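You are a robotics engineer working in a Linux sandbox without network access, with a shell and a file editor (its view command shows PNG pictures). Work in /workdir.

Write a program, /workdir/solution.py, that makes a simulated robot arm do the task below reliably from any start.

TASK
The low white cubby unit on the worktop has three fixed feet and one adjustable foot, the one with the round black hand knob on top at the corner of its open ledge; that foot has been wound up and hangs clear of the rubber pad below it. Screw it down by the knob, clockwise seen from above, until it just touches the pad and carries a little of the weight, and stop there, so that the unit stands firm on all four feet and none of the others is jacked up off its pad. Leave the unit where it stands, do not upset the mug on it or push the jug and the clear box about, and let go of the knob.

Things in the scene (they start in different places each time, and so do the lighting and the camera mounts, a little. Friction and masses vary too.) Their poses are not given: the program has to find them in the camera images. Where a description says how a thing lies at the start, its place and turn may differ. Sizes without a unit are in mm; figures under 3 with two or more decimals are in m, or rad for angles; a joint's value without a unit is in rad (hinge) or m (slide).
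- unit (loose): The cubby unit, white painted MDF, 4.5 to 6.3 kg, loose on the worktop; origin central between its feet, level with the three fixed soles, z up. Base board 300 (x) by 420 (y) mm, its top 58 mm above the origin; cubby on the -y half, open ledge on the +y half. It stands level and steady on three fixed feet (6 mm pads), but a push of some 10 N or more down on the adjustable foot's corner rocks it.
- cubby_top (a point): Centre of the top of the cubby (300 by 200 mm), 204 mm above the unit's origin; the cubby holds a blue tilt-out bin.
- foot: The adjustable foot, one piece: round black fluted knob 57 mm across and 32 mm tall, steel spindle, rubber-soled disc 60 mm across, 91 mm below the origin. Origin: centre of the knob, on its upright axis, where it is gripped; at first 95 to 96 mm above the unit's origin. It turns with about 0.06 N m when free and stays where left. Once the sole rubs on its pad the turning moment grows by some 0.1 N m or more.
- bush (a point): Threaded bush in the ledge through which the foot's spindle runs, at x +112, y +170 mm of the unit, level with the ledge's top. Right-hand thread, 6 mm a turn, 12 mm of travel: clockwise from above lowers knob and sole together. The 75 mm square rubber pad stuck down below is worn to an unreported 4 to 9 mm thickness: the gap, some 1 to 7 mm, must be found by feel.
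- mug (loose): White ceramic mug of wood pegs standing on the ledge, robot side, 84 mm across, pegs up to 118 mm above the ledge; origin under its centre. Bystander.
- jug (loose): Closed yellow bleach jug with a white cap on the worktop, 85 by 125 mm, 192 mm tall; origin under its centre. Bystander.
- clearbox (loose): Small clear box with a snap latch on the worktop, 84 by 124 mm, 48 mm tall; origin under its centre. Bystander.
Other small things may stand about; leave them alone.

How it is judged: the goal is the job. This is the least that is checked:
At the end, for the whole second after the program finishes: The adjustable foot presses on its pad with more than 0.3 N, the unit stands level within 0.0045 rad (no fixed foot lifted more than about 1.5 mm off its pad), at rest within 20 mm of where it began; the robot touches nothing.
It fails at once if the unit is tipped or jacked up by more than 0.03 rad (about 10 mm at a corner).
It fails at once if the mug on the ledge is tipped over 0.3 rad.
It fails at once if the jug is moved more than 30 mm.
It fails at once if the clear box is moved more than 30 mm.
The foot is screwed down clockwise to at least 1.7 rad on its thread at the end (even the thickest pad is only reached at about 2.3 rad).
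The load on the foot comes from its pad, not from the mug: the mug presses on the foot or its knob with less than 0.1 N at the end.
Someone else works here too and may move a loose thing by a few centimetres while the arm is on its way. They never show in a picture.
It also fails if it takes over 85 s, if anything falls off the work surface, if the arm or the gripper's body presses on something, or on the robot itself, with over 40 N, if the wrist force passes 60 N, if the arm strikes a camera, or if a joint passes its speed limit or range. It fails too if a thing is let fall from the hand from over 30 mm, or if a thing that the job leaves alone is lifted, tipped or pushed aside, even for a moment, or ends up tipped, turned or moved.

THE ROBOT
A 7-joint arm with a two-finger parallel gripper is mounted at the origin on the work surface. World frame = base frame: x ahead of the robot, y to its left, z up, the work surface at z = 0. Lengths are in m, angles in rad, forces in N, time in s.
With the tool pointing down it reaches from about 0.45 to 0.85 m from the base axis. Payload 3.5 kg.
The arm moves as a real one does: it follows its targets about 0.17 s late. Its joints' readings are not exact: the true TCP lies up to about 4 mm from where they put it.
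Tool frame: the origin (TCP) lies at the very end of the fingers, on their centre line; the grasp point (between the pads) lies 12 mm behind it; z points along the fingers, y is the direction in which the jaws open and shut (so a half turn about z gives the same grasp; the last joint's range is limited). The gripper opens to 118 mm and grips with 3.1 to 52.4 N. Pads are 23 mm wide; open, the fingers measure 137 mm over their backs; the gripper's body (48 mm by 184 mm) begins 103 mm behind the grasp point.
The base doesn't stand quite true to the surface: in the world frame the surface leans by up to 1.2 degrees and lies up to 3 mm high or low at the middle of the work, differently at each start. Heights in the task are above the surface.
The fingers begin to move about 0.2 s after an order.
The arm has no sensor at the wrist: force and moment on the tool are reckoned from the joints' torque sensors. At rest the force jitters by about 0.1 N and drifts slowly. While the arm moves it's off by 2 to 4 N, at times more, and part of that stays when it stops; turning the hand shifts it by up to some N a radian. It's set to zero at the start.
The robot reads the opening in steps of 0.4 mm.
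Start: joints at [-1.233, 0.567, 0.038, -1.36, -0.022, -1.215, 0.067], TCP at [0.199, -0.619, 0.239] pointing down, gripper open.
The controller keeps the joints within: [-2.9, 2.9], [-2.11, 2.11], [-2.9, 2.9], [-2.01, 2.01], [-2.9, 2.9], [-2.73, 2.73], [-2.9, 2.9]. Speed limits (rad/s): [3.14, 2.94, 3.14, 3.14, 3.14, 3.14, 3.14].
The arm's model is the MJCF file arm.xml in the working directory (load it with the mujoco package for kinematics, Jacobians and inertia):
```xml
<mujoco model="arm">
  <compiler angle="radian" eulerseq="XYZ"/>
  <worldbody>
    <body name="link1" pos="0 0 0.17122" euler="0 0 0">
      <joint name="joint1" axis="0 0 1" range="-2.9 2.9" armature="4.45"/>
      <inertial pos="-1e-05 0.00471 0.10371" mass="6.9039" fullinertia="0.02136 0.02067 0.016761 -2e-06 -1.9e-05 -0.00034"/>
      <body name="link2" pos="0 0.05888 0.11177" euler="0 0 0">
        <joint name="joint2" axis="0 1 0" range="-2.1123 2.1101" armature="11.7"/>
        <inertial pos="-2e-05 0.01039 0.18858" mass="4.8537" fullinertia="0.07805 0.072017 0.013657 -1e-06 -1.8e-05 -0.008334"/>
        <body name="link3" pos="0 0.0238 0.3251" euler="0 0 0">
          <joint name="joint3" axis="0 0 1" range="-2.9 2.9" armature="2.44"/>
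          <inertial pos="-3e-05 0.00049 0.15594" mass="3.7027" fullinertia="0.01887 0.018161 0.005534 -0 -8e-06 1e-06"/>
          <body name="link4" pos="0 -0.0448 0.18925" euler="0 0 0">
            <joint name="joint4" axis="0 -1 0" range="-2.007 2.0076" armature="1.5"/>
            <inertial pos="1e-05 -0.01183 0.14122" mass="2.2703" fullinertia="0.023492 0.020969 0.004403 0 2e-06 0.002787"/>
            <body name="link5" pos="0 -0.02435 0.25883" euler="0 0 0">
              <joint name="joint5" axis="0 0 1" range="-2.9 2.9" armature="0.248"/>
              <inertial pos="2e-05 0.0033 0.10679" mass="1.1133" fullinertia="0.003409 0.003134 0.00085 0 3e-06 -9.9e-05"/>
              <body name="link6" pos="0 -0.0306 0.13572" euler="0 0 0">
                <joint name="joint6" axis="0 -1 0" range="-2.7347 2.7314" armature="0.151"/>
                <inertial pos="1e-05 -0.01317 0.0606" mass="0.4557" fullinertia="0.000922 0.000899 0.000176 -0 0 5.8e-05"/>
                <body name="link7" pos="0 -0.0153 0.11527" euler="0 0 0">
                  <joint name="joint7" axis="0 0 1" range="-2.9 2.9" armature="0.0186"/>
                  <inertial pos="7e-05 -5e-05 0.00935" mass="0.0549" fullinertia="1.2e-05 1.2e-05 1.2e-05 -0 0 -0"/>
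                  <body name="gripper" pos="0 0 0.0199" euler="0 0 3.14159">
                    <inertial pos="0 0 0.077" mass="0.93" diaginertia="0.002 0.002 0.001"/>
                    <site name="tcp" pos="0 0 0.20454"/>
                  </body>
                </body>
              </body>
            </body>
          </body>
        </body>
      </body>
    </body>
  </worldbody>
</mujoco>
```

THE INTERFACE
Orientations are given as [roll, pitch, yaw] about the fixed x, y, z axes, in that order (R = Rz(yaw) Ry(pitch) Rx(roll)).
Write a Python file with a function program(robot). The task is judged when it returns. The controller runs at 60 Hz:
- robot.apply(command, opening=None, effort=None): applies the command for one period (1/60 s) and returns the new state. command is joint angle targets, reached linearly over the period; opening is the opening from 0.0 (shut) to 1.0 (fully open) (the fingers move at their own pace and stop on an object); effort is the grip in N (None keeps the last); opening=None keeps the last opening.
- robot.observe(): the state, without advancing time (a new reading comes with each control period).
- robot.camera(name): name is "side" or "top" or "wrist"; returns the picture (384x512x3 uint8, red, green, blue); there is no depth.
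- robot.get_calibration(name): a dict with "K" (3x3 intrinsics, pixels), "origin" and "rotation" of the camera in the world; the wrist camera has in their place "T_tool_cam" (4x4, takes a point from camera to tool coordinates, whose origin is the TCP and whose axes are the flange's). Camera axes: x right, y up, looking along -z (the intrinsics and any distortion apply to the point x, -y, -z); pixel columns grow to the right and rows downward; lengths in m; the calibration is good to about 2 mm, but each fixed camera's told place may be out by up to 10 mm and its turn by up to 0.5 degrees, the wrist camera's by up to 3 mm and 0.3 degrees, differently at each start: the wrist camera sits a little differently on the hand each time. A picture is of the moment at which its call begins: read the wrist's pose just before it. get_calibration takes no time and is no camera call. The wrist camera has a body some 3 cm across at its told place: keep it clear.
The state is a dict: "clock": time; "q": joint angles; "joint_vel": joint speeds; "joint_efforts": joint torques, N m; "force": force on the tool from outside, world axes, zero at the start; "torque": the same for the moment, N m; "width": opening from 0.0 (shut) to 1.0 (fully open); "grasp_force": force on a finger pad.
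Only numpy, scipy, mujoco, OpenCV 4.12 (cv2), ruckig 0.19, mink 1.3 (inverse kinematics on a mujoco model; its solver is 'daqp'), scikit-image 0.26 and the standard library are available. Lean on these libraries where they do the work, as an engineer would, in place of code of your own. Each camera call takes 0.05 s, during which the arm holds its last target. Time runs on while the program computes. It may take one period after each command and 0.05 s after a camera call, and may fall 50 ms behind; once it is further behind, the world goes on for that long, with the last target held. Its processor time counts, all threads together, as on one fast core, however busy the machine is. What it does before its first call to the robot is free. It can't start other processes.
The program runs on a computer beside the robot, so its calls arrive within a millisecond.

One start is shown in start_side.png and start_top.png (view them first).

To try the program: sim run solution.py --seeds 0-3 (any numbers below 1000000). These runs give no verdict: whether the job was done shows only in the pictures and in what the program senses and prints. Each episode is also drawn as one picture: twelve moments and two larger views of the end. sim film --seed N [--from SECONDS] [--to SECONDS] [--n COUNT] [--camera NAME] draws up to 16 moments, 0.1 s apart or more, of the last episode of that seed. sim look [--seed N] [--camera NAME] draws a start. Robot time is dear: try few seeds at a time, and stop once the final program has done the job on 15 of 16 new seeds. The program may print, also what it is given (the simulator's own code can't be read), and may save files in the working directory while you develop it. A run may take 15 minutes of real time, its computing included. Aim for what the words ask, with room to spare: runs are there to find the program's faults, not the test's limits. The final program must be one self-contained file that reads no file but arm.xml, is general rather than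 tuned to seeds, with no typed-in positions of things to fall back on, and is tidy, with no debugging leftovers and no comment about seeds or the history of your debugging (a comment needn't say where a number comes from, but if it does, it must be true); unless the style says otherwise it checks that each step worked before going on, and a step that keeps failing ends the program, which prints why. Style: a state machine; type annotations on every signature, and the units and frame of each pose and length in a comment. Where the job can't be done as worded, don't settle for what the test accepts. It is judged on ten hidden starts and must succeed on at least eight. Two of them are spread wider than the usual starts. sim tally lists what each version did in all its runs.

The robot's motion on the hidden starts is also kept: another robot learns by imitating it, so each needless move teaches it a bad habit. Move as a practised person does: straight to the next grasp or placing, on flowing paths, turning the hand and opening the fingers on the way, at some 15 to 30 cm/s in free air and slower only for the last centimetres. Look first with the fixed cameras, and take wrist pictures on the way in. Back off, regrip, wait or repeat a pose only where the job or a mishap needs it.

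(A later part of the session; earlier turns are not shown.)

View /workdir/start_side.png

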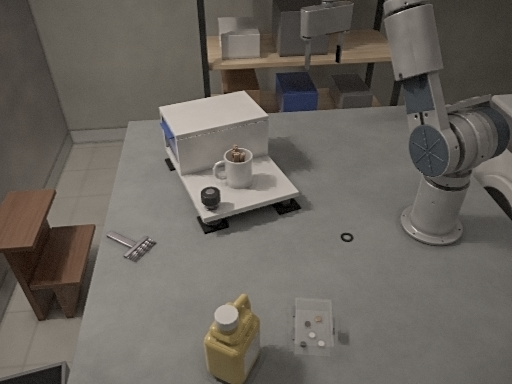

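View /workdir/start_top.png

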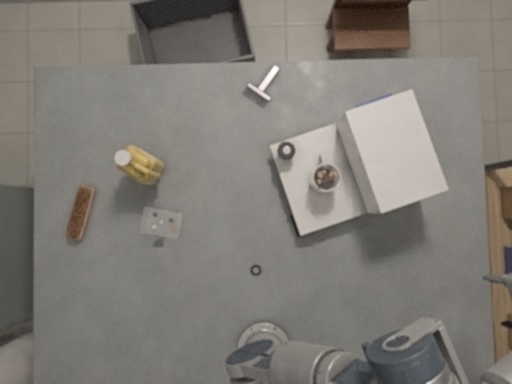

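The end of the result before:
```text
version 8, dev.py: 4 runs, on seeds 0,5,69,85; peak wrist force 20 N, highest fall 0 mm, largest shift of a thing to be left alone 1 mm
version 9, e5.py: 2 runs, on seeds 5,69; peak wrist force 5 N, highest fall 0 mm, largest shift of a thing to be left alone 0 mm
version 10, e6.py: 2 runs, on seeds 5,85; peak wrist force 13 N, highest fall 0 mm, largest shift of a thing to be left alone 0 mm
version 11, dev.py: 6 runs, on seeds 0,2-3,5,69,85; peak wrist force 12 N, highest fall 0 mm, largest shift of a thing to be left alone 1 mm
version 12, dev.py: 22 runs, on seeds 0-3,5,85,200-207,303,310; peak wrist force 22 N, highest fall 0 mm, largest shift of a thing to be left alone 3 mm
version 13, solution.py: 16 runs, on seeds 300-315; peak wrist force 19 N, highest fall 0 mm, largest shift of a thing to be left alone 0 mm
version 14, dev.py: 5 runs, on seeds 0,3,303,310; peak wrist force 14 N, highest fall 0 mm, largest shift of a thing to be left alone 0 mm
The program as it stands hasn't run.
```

```bash
cd /workdir && sed -n 305,470p solution.py
```

```text
def free_sweep(knob: Array, mug: Mug | None, heading: float) -> tuple[float, float]:
    """The first long range of roll (rad) over which the open fingers stay clear of the mug.

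    knob: m, world. heading: rad, world yaw of the tool's x axis at zero roll.
    """
    rolls = np.linspace(-ROLL_LIMIT, ROLL_LIMIT, 115)
    free = np.ones(len(rolls), dtype=bool)
    for centre, radius in mug.discs() if mug else []:
        x = np.abs(spokes(heading - rolls) @ (centre - knob)) - FINGER_HALF_WIDTH
        y = np.abs(spokes(heading - rolls + np.pi / 2) @ (centre - knob))
        y -= OPENING / 2 + FINGER_THICKNESS
        free &= np.hypot(x.clip(0), y.clip(0)) > radius + MUG_MARGIN
    runs = np.flatnonzero(np.diff(np.r_[False, free, False])).reshape(-1, 2)
    ranges = [(rolls[first], rolls[end - 1]) for first, end in runs]
    longest = max((high - low for low, high in ranges), default=0.0)
    if longest < MIN_SWEEP:
        raise StepFailed("the mug leaves the fingers no room to turn the knob")
    enough = max(0.85 * longest, MIN_SWEEP)
    return next((low, high) for low, high in ranges if high - low >= enough)


# ------------------------------------------------------------------------- motion and feel

class Track:
    """Jerk-limited motion of some coordinates towards a goal that may change on the way."""

    def __init__(self, start: ArrayLike, acceleration: float, jerk: float) -> None:
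        self.position = np.array(start, dtype=float, ndmin=1)
        count = len(self.position)
        self.generator = Ruckig(count, PERIOD)
        self.input, self.output = InputParameter(count), OutputParameter(count)
        self.input.max_acceleration = [acceleration] * count
        self.input.max_jerk = [jerk] * count
        self.input.synchronization = Synchronization.Phase
        self.place(self.position)

    def place(self, position: ArrayLike) -> None:
        """Stand still at the position from now on."""
        self.position = np.array(position, dtype=float, ndmin=1)
        self.input.current_position = self.position
        self.input.current_velocity = self.input.current_acceleration = 0 * self.position
        self.done = True

    def go(self, goal: ArrayLike, speed: float) -> None:
        goal = np.array(goal, dtype=float, ndmin=1)
        way = np.abs(goal - self.position) + 1e-9
        self.input.target_position = goal
        self.input.max_velocity = speed * np.maximum(way / np.linalg.norm(way), 0.3)
        self.generator.reset()
        self.done = False

    def advance(self) -> None:
        if not self.done:
            self.done = self.generator.update(self.input, self.output) != Result.Working
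            self.output.pass_to_input(self.input)
            self.position = np.array(self.output.new_position)


class RollLoad:
    """The moment on the last joint, from how far it trails the course it would run unloaded.

    The delay, the two lags and the stiffness were measured on this arm. The servo takes up a new
    offset whenever the joint rests or creeps, so only changes within one steady turn count.
    """

    DELAY_SHARE = 0.36  # the delay is two periods and this share of a third
    POLES = (0.8225, 0.7065)  # per period
    STIFFNESS = 200.0  # N m/rad

    def __init__(self, roll: float) -> None:
        self.targets = deque([roll] * 4, maxlen=4)  # rad, oldest first
        self.lags = [roll, roll]  # rad
        self.recent = deque([0.0], maxlen=3)  # N m

    def feed(self, target: float) -> None:
        """Account for one period with this roll target (rad)."""
        self.targets.append(target)
        value = self.DELAY_SHARE * self.targets[0] + (1 - self.DELAY_SHARE) * self.targets[1]
        for index, pole in enumerate(self.POLES):
            value = self.lags[index] = pole * self.lags[index] + (1 - pole) * value

    def measure(self, roll: float) -> float:
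        """The moment (N m) resisting clockwise turning, given the roll read (rad)."""
        self.recent.append(self.STIFFNESS * (self.lags[-1] - roll))
        return float(np.mean(self.recent))


class Arm:
    """Moves the downward-pointing tool along its tracks and keeps what it senses."""

    def __init__(self, robot: Robot, model: mujoco.MjModel) -> None:
        self.robot = robot
        self.reading = robot.observe()
        self.measured = mink.Configuration(model, self.reading["q"])
        # The roll is commanded directly, so the inverse kinematics hold it at zero.
        self.planned = mink.Configuration(model, np.append(self.reading["q"][:6], 0.0))
        self.tool_task = mink.FrameTask("tcp", "site", 1.0, [1.0, 1.0, 0.0])
        self.posture_task = mink.PostureTask(model, np.array([0, 0, 0.05, 0, 0, 0, 0.05]))
        self.posture_task.set_target(self.planned.q)
        self.pose = self.tool_pose(self.measured)  # 4x4, tool to world
        self.level = Track(self.pose[:2, 3], 0.6, 4.0)  # m, world x and y of the TCP
        self.height = Track(self.pose[2, 3], 0.5, 10.0)  # m, world z of the TCP
        self.roll = Track(self.reading["q"][6], 4.0, 30.0)  # rad
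        self.shift = np.zeros(3)  # m, world, added to the tracks
        self.opening = FULL_OPENING  # m, as ordered
        self.roll_load = RollLoad(self.reading["q"][6])
        self.moment = 0.0  # N m on the last joint, resisting clockwise turning
        self.force = np.zeros(3)  # N, world, on the tool; smoothed, bias removed
        self.sensed_moment = 0.0  # N m about world z by the torque sensors, bias removed
        self.sensed_noise = 0.0  # N m, its standard deviation in free air
        self.bias = np.zeros((3, 4))  # of force (N, world) and moment (N m), per bias term
        self.sensed_history: list[tuple[Array, Array]] = []

    @staticmethod
    def tool_pose(configuration: mink.Configuration) -> Array:
        """4x4, tool to world, m."""
        return configuration.get_transform_frame_to_world("tcp", "site").as_matrix()

    @property
    def tcp(self) -> Array:
        """m, world, as read."""
        return self.pose[:3, 3]

    @property
    def width(self) -> float:
        """m between the pads, as read."""
        return self.reading["width"] * FULL_OPENING

    @property
    def heading(self) -> float:
        """rad, world yaw of the tool's x axis at the commanded place and zero roll."""
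        pose = self.tool_pose(self.planned)
        return float(np.arctan2(pose[1, 0], pose[0, 0]))

    def bias_terms(self) -> Array:
        """The torque sensors' error turns with the hand: a constant plus a sinusoid in yaw."""
        return np.append(self.pose[:2, 0], 1.0)

    def learn_bias(self) -> None:
        """Fit that error to the readings so far, which must all be from free air."""
        terms, sensed = map(np.array, zip(*self.sensed_history))
        self.bias = np.linalg.lstsq(terms, sensed, rcond=0.02)[0]
        self.sensed_noise = float(np.std(sensed[:, 3] - terms @ self.bias[:, 3]))
        self.force = np.zeros(3)

    def step(self) -> None:
        """Run one control period."""
        held = self.roll_load.targets[-1]
        for track in (self.level, self.height, self.roll):
            track.advance()
        place = np.append(self.level.position, self.height.position) + self.shift
        down = mink.SO3.from_rpy_radians(np.pi, 0.0, self.heading)
        self.tool_task.set_target(mink.SE3.from_rotation_and_translation(down, place))
        for _ in range(2):
            change = mink.solve_ik(self.planned, [self.tool_task, self.posture_task], 1.0,
                                   "daqp", damping=1e-6)
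            self.planned.integrate_inplace(change, 1.0)
        if np.linalg.norm(self.tool_pose(self.planned)[:3, 3] - place) > 0.002:
            raise StepFailed("the way leads out of the arm's reach")
        before = self.reading["clock"]
        self.reading = self.robot.apply(np.append(self.planned.q[:6], self.roll.position),
                                        self.opening / FULL_OPENING, GRIP_FORCE)
        for _ in range(round((self.reading["clock"] - before) / PERIOD) - 1):
            self.roll_load.feed(held)
        self.roll_load.feed(self.roll.position[0])
        self.moment = self.roll_load.measure(self.reading["q"][6])
```

```bash
cd /workdir && sim run solution.py --seeds 400-415 2>&1 | tee final.txt | grep -v printed; sim tally | tail -2
```

```text
seed 400: ran (13.28 s)
  peaks (forces smoothed over 0.04 s; joint_speed as a share of its limit): {'wrist_N': 5.38, 'joint_speed': 0.48}
    The foot bears on its pad after 3.81 rad: the moment is up by 0.15 N m.
seed 401: ran (14.95 s)
  peaks (forces smoothed over 0.04 s; joint_speed as a share of its limit): {'wrist_N': 5.33, 'joint_speed': 0.48}
    The foot bears on its pad after 5.34 rad: the moment is up by 0.30 N m.
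seed 402: ran (13.17 s)
  peaks (forces smoothed over 0.04 s; joint_speed as a share of its limit): {'wrist_N': 7.58, 'joint_speed': 0.48}
    The foot bears on its pad after 3.98 rad: the moment is up by 0.35 N m.
seed 403: ran (14.73 s)
  peaks (forces smoothed over 0.04 s; joint_speed as a share of its limit): {'wrist_N': 6.58, 'joint_speed': 0.48}
    The foot bears on its pad after 4.98 rad: the moment is up by 0.14 N m.
seed 404: ran (19.45 s)
  peaks (forces smoothed over 0.04 s; joint_speed as a share of its limit): {'wrist_N': 12.68, 'joint_speed': 0.48}
    The foot bears on its pad after 6.25 rad: the moment is up by 0.20 N m.
seed 405: ran (19.38 s)
  peaks (forces smoothed over 0.04 s; joint_speed as a share of its limit): {'wrist_N': 11.2, 'joint_speed': 0.48}
    The foot bears on its pad after 6.46 rad: the moment is up by 0.19 N m.
seed 406: ran (13.97 s)
  peaks (forces smoothed over 0.04 s; joint_speed as a share of its limit): {'wrist_N': 6.18, 'joint_speed': 0.48}
    The foot bears on its pad after 4.74 rad: the moment is up by 0.18 N m.
seed 407: ran (13.48 s)
  peaks (forces smoothed over 0.04 s; joint_speed as a share of its limit): {'wrist_N': 6.41, 'joint_speed': 0.48}
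    The foot bears on its pad after 4.44 rad: the moment is up by 0.17 N m.
seed 408: ran (14.05 s)
  peaks (forces smoothed over 0.04 s; joint_speed as a share of its limit): {'wrist_N': 6.59, 'joint_speed': 0.48}
    The foot bears on its pad after 4.76 rad: the moment is up by 0.18 N m.
seed 409: ran (10.45 s)
  peaks (forces smoothed over 0.04 s; joint_speed as a share of its limit): {'wrist_N': 6.1, 'joint_speed': 0.48}
    The foot bears on its pad after 2.13 rad: the moment is up by 0.24 N m.
seed 410: ran (13.03 s)
  peaks (forces smoothed over 0.04 s; joint_speed as a share of its limit): {'wrist_N': 5.89, 'joint_speed': 0.48}
    The foot bears on its pad after 3.57 rad: the moment is up by 0.14 N m.
seed 411: ran (14.58 s)
  peaks (forces smoothed over 0.04 s; joint_speed as a share of its limit): {'wrist_N': 6.53, 'joint_speed': 0.48}
    The foot bears on its pad after 4.83 rad: the moment is up by 0.13 N m.
seed 412: ran (14.48 s)
  peaks (forces smoothed over 0.04 s; joint_speed as a share of its limit): {'wrist_N': 10.61, 'joint_speed': 0.48}
    The foot bears on its pad after 5.26 rad: the moment is up by 0.17 N m.
seed 413: ran (18.53 s)
  peaks (forces smoothed over 0.04 s; joint_speed as a share of its limit): {'wrist_N': 7.17, 'joint_speed': 0.48}
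    The foot bears on its pad after 5.73 rad: the moment is up by 0.26 N m.
seed 414: ran (18.22 s)
  peaks (forces smoothed over 0.04 s; joint_speed as a share of its limit): {'wrist_N': 9.32, 'joint_speed': 0.48}
    The foot bears on its pad after 5.67 rad: the moment is up by 0.20 N m.
seed 415: ran (13.57 s)
  peaks (forces smoothed over 0.04 s; joint_speed as a share of its limit): {'wrist_N': 6.84, 'joint_speed': 0.48}
    The foot bears on its pad after 4.04 rad: the moment is up by 0.12 N m.
seed 400 drawn, picture: /workdir/pics/film_111_400.png
seed 401 drawn, picture: /workdir/pics/film_111_401.png
seed 402 drawn, picture: /workdir/pics/film_111_402.png
seed 403 drawn, picture: /workdir/pics/film_111_403.png
seed 404 drawn, picture: /workdir/pics/film_111_404.png
seed 405 drawn, picture: /workdir/pics/film_111_405.png
seed 406 drawn, picture: /workdir/pics/film_111_406.png
seed 407 drawn, picture: /workdir/pics/film_111_407.png
seed 408 drawn, picture: /workdir/pics/film_111_408.png
seed 409 drawn, picture: /workdir/pics/film_111_409.png
seed 410 drawn, picture: /workdir/pics/film_111_410.png
seed 411 drawn, picture: /workdir/pics/film_111_411.png
seed 412 drawn, picture: /workdir/pics/film_111_412.png
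seed 413 drawn, picture: /workdir/pics/film_111_413.png
seed 414 drawn, picture: /workdir/pics/film_111_414.png
seed 415 drawn, picture: /workdir/pics/film_111_415.png
16 run
version 14, dev.py: 5 runs, on seeds 0,3,303,310; peak wrist force 14 N, highest fall 0 mm, largest shift of a thing to be left alone 0 mm
version 15, solution.py as it stands: 16 runs, on seeds 400-415; peak wrist force 13 N, highest fall 0 mm, largest shift of a thing to be left alone 0 mm
```

View /workdir/pics/film_111_409.png

View /workdir/pics/film_111_402.png

View /workdir/pics/film_111_404.png

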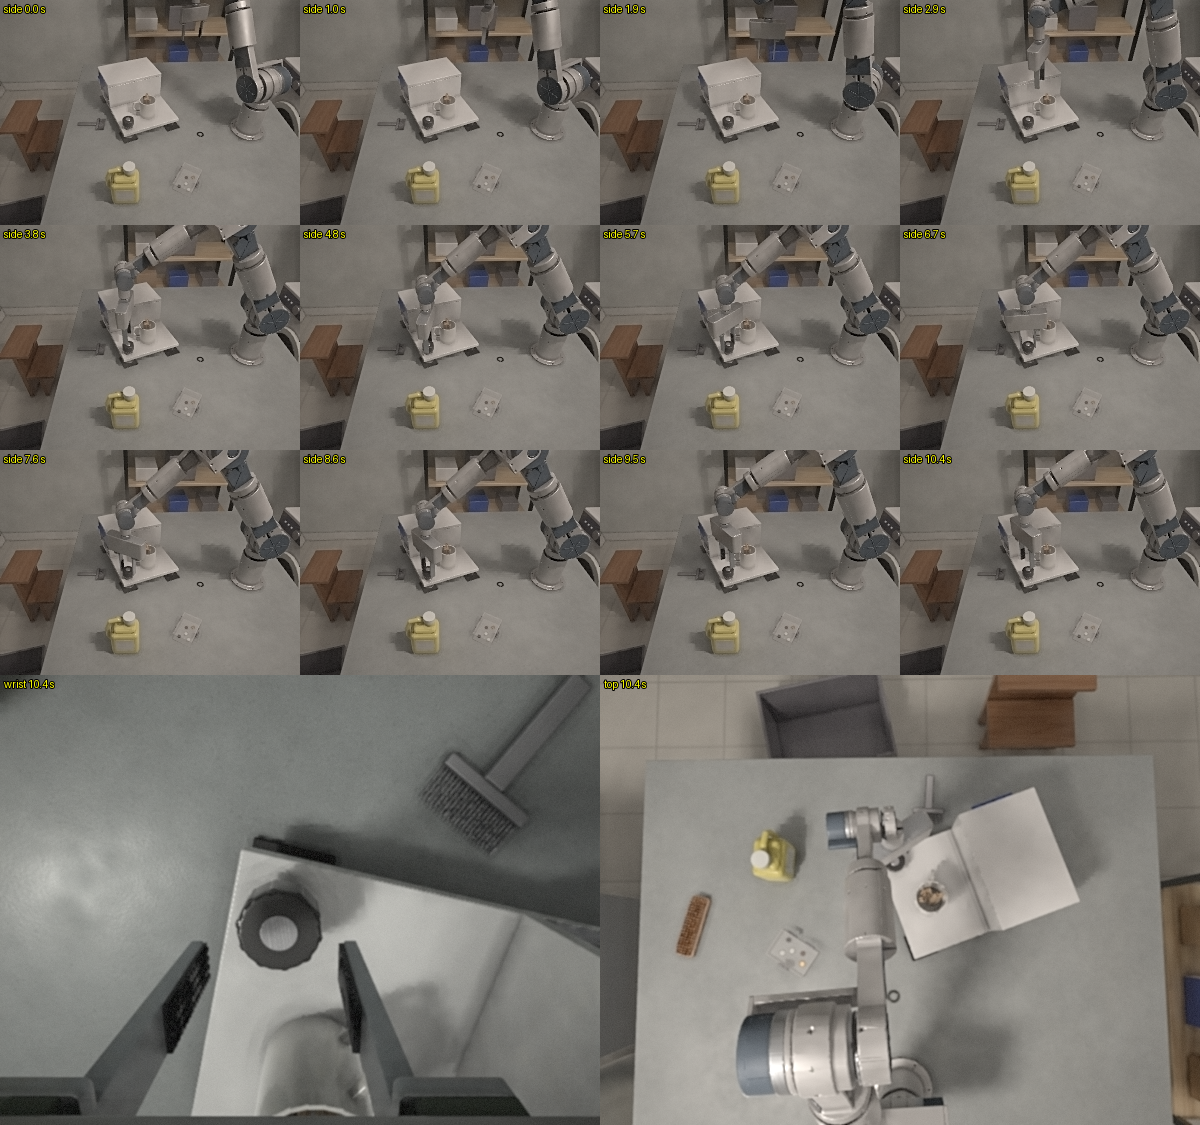

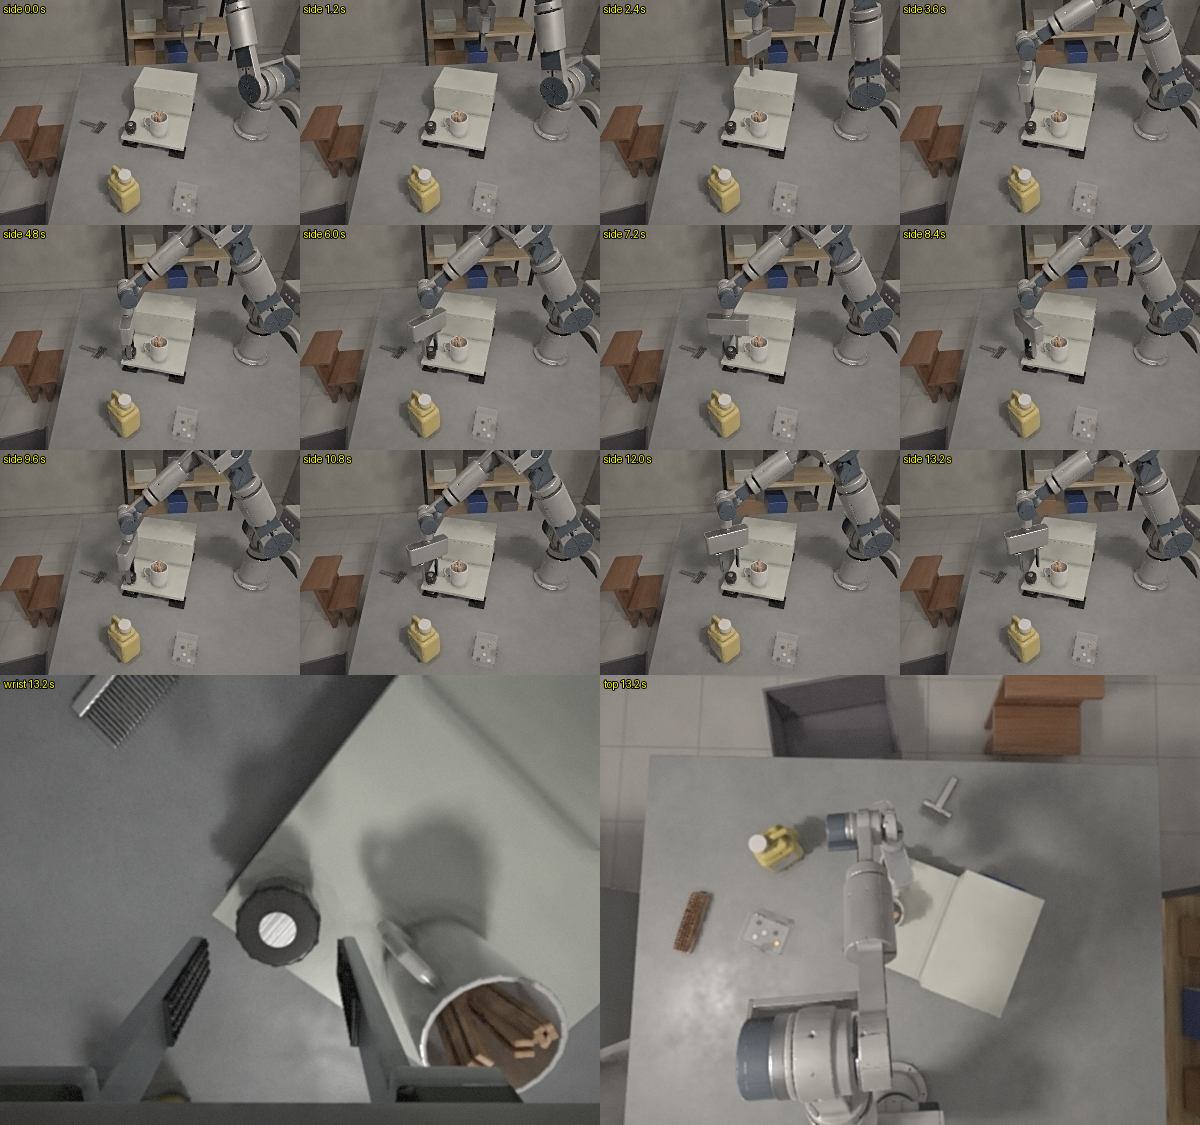

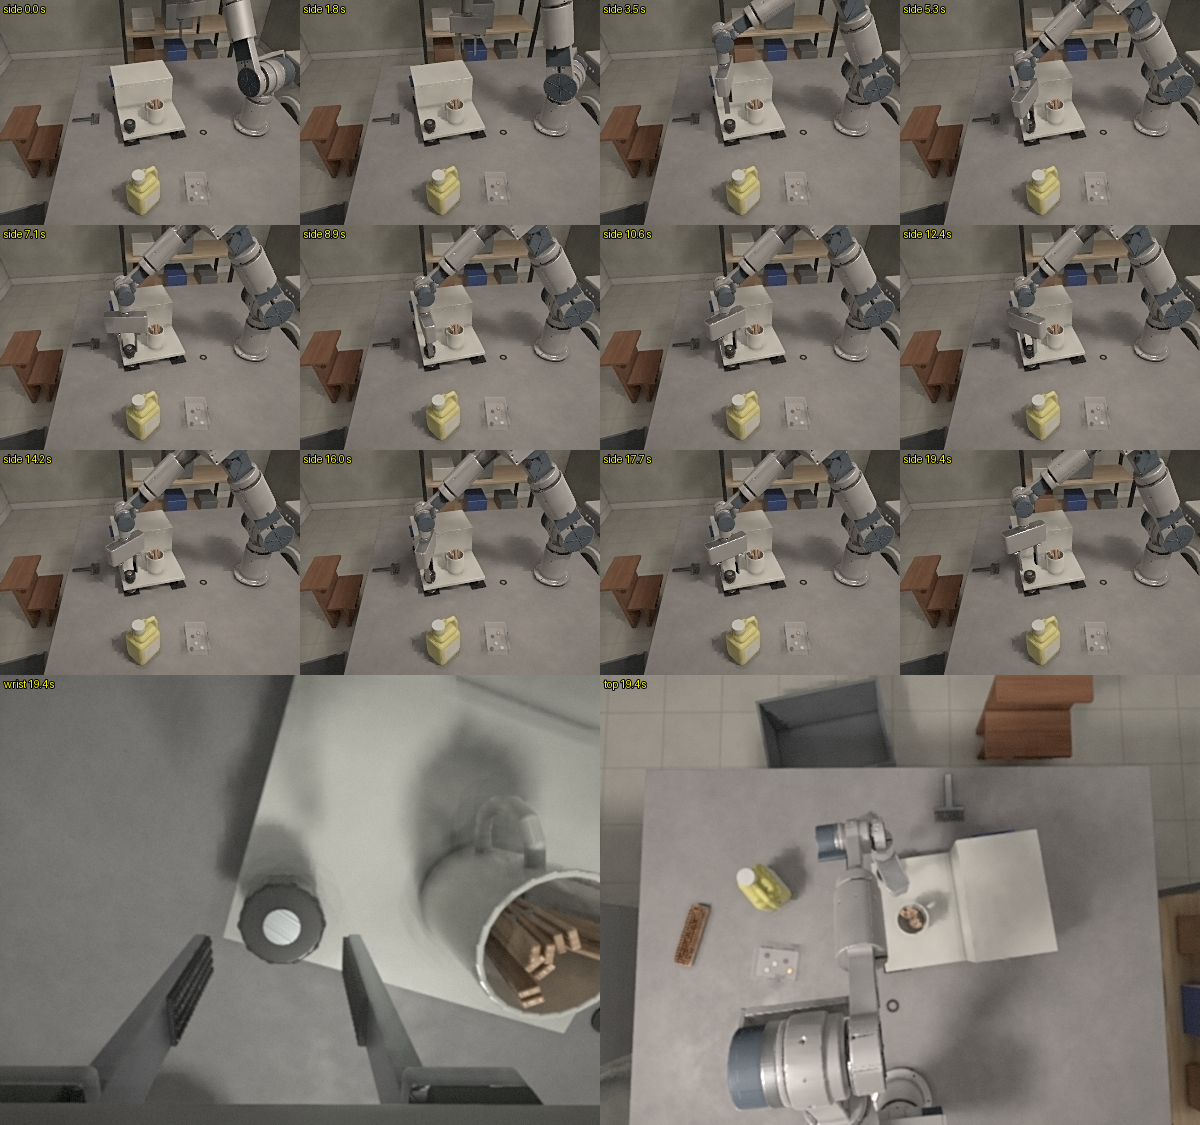

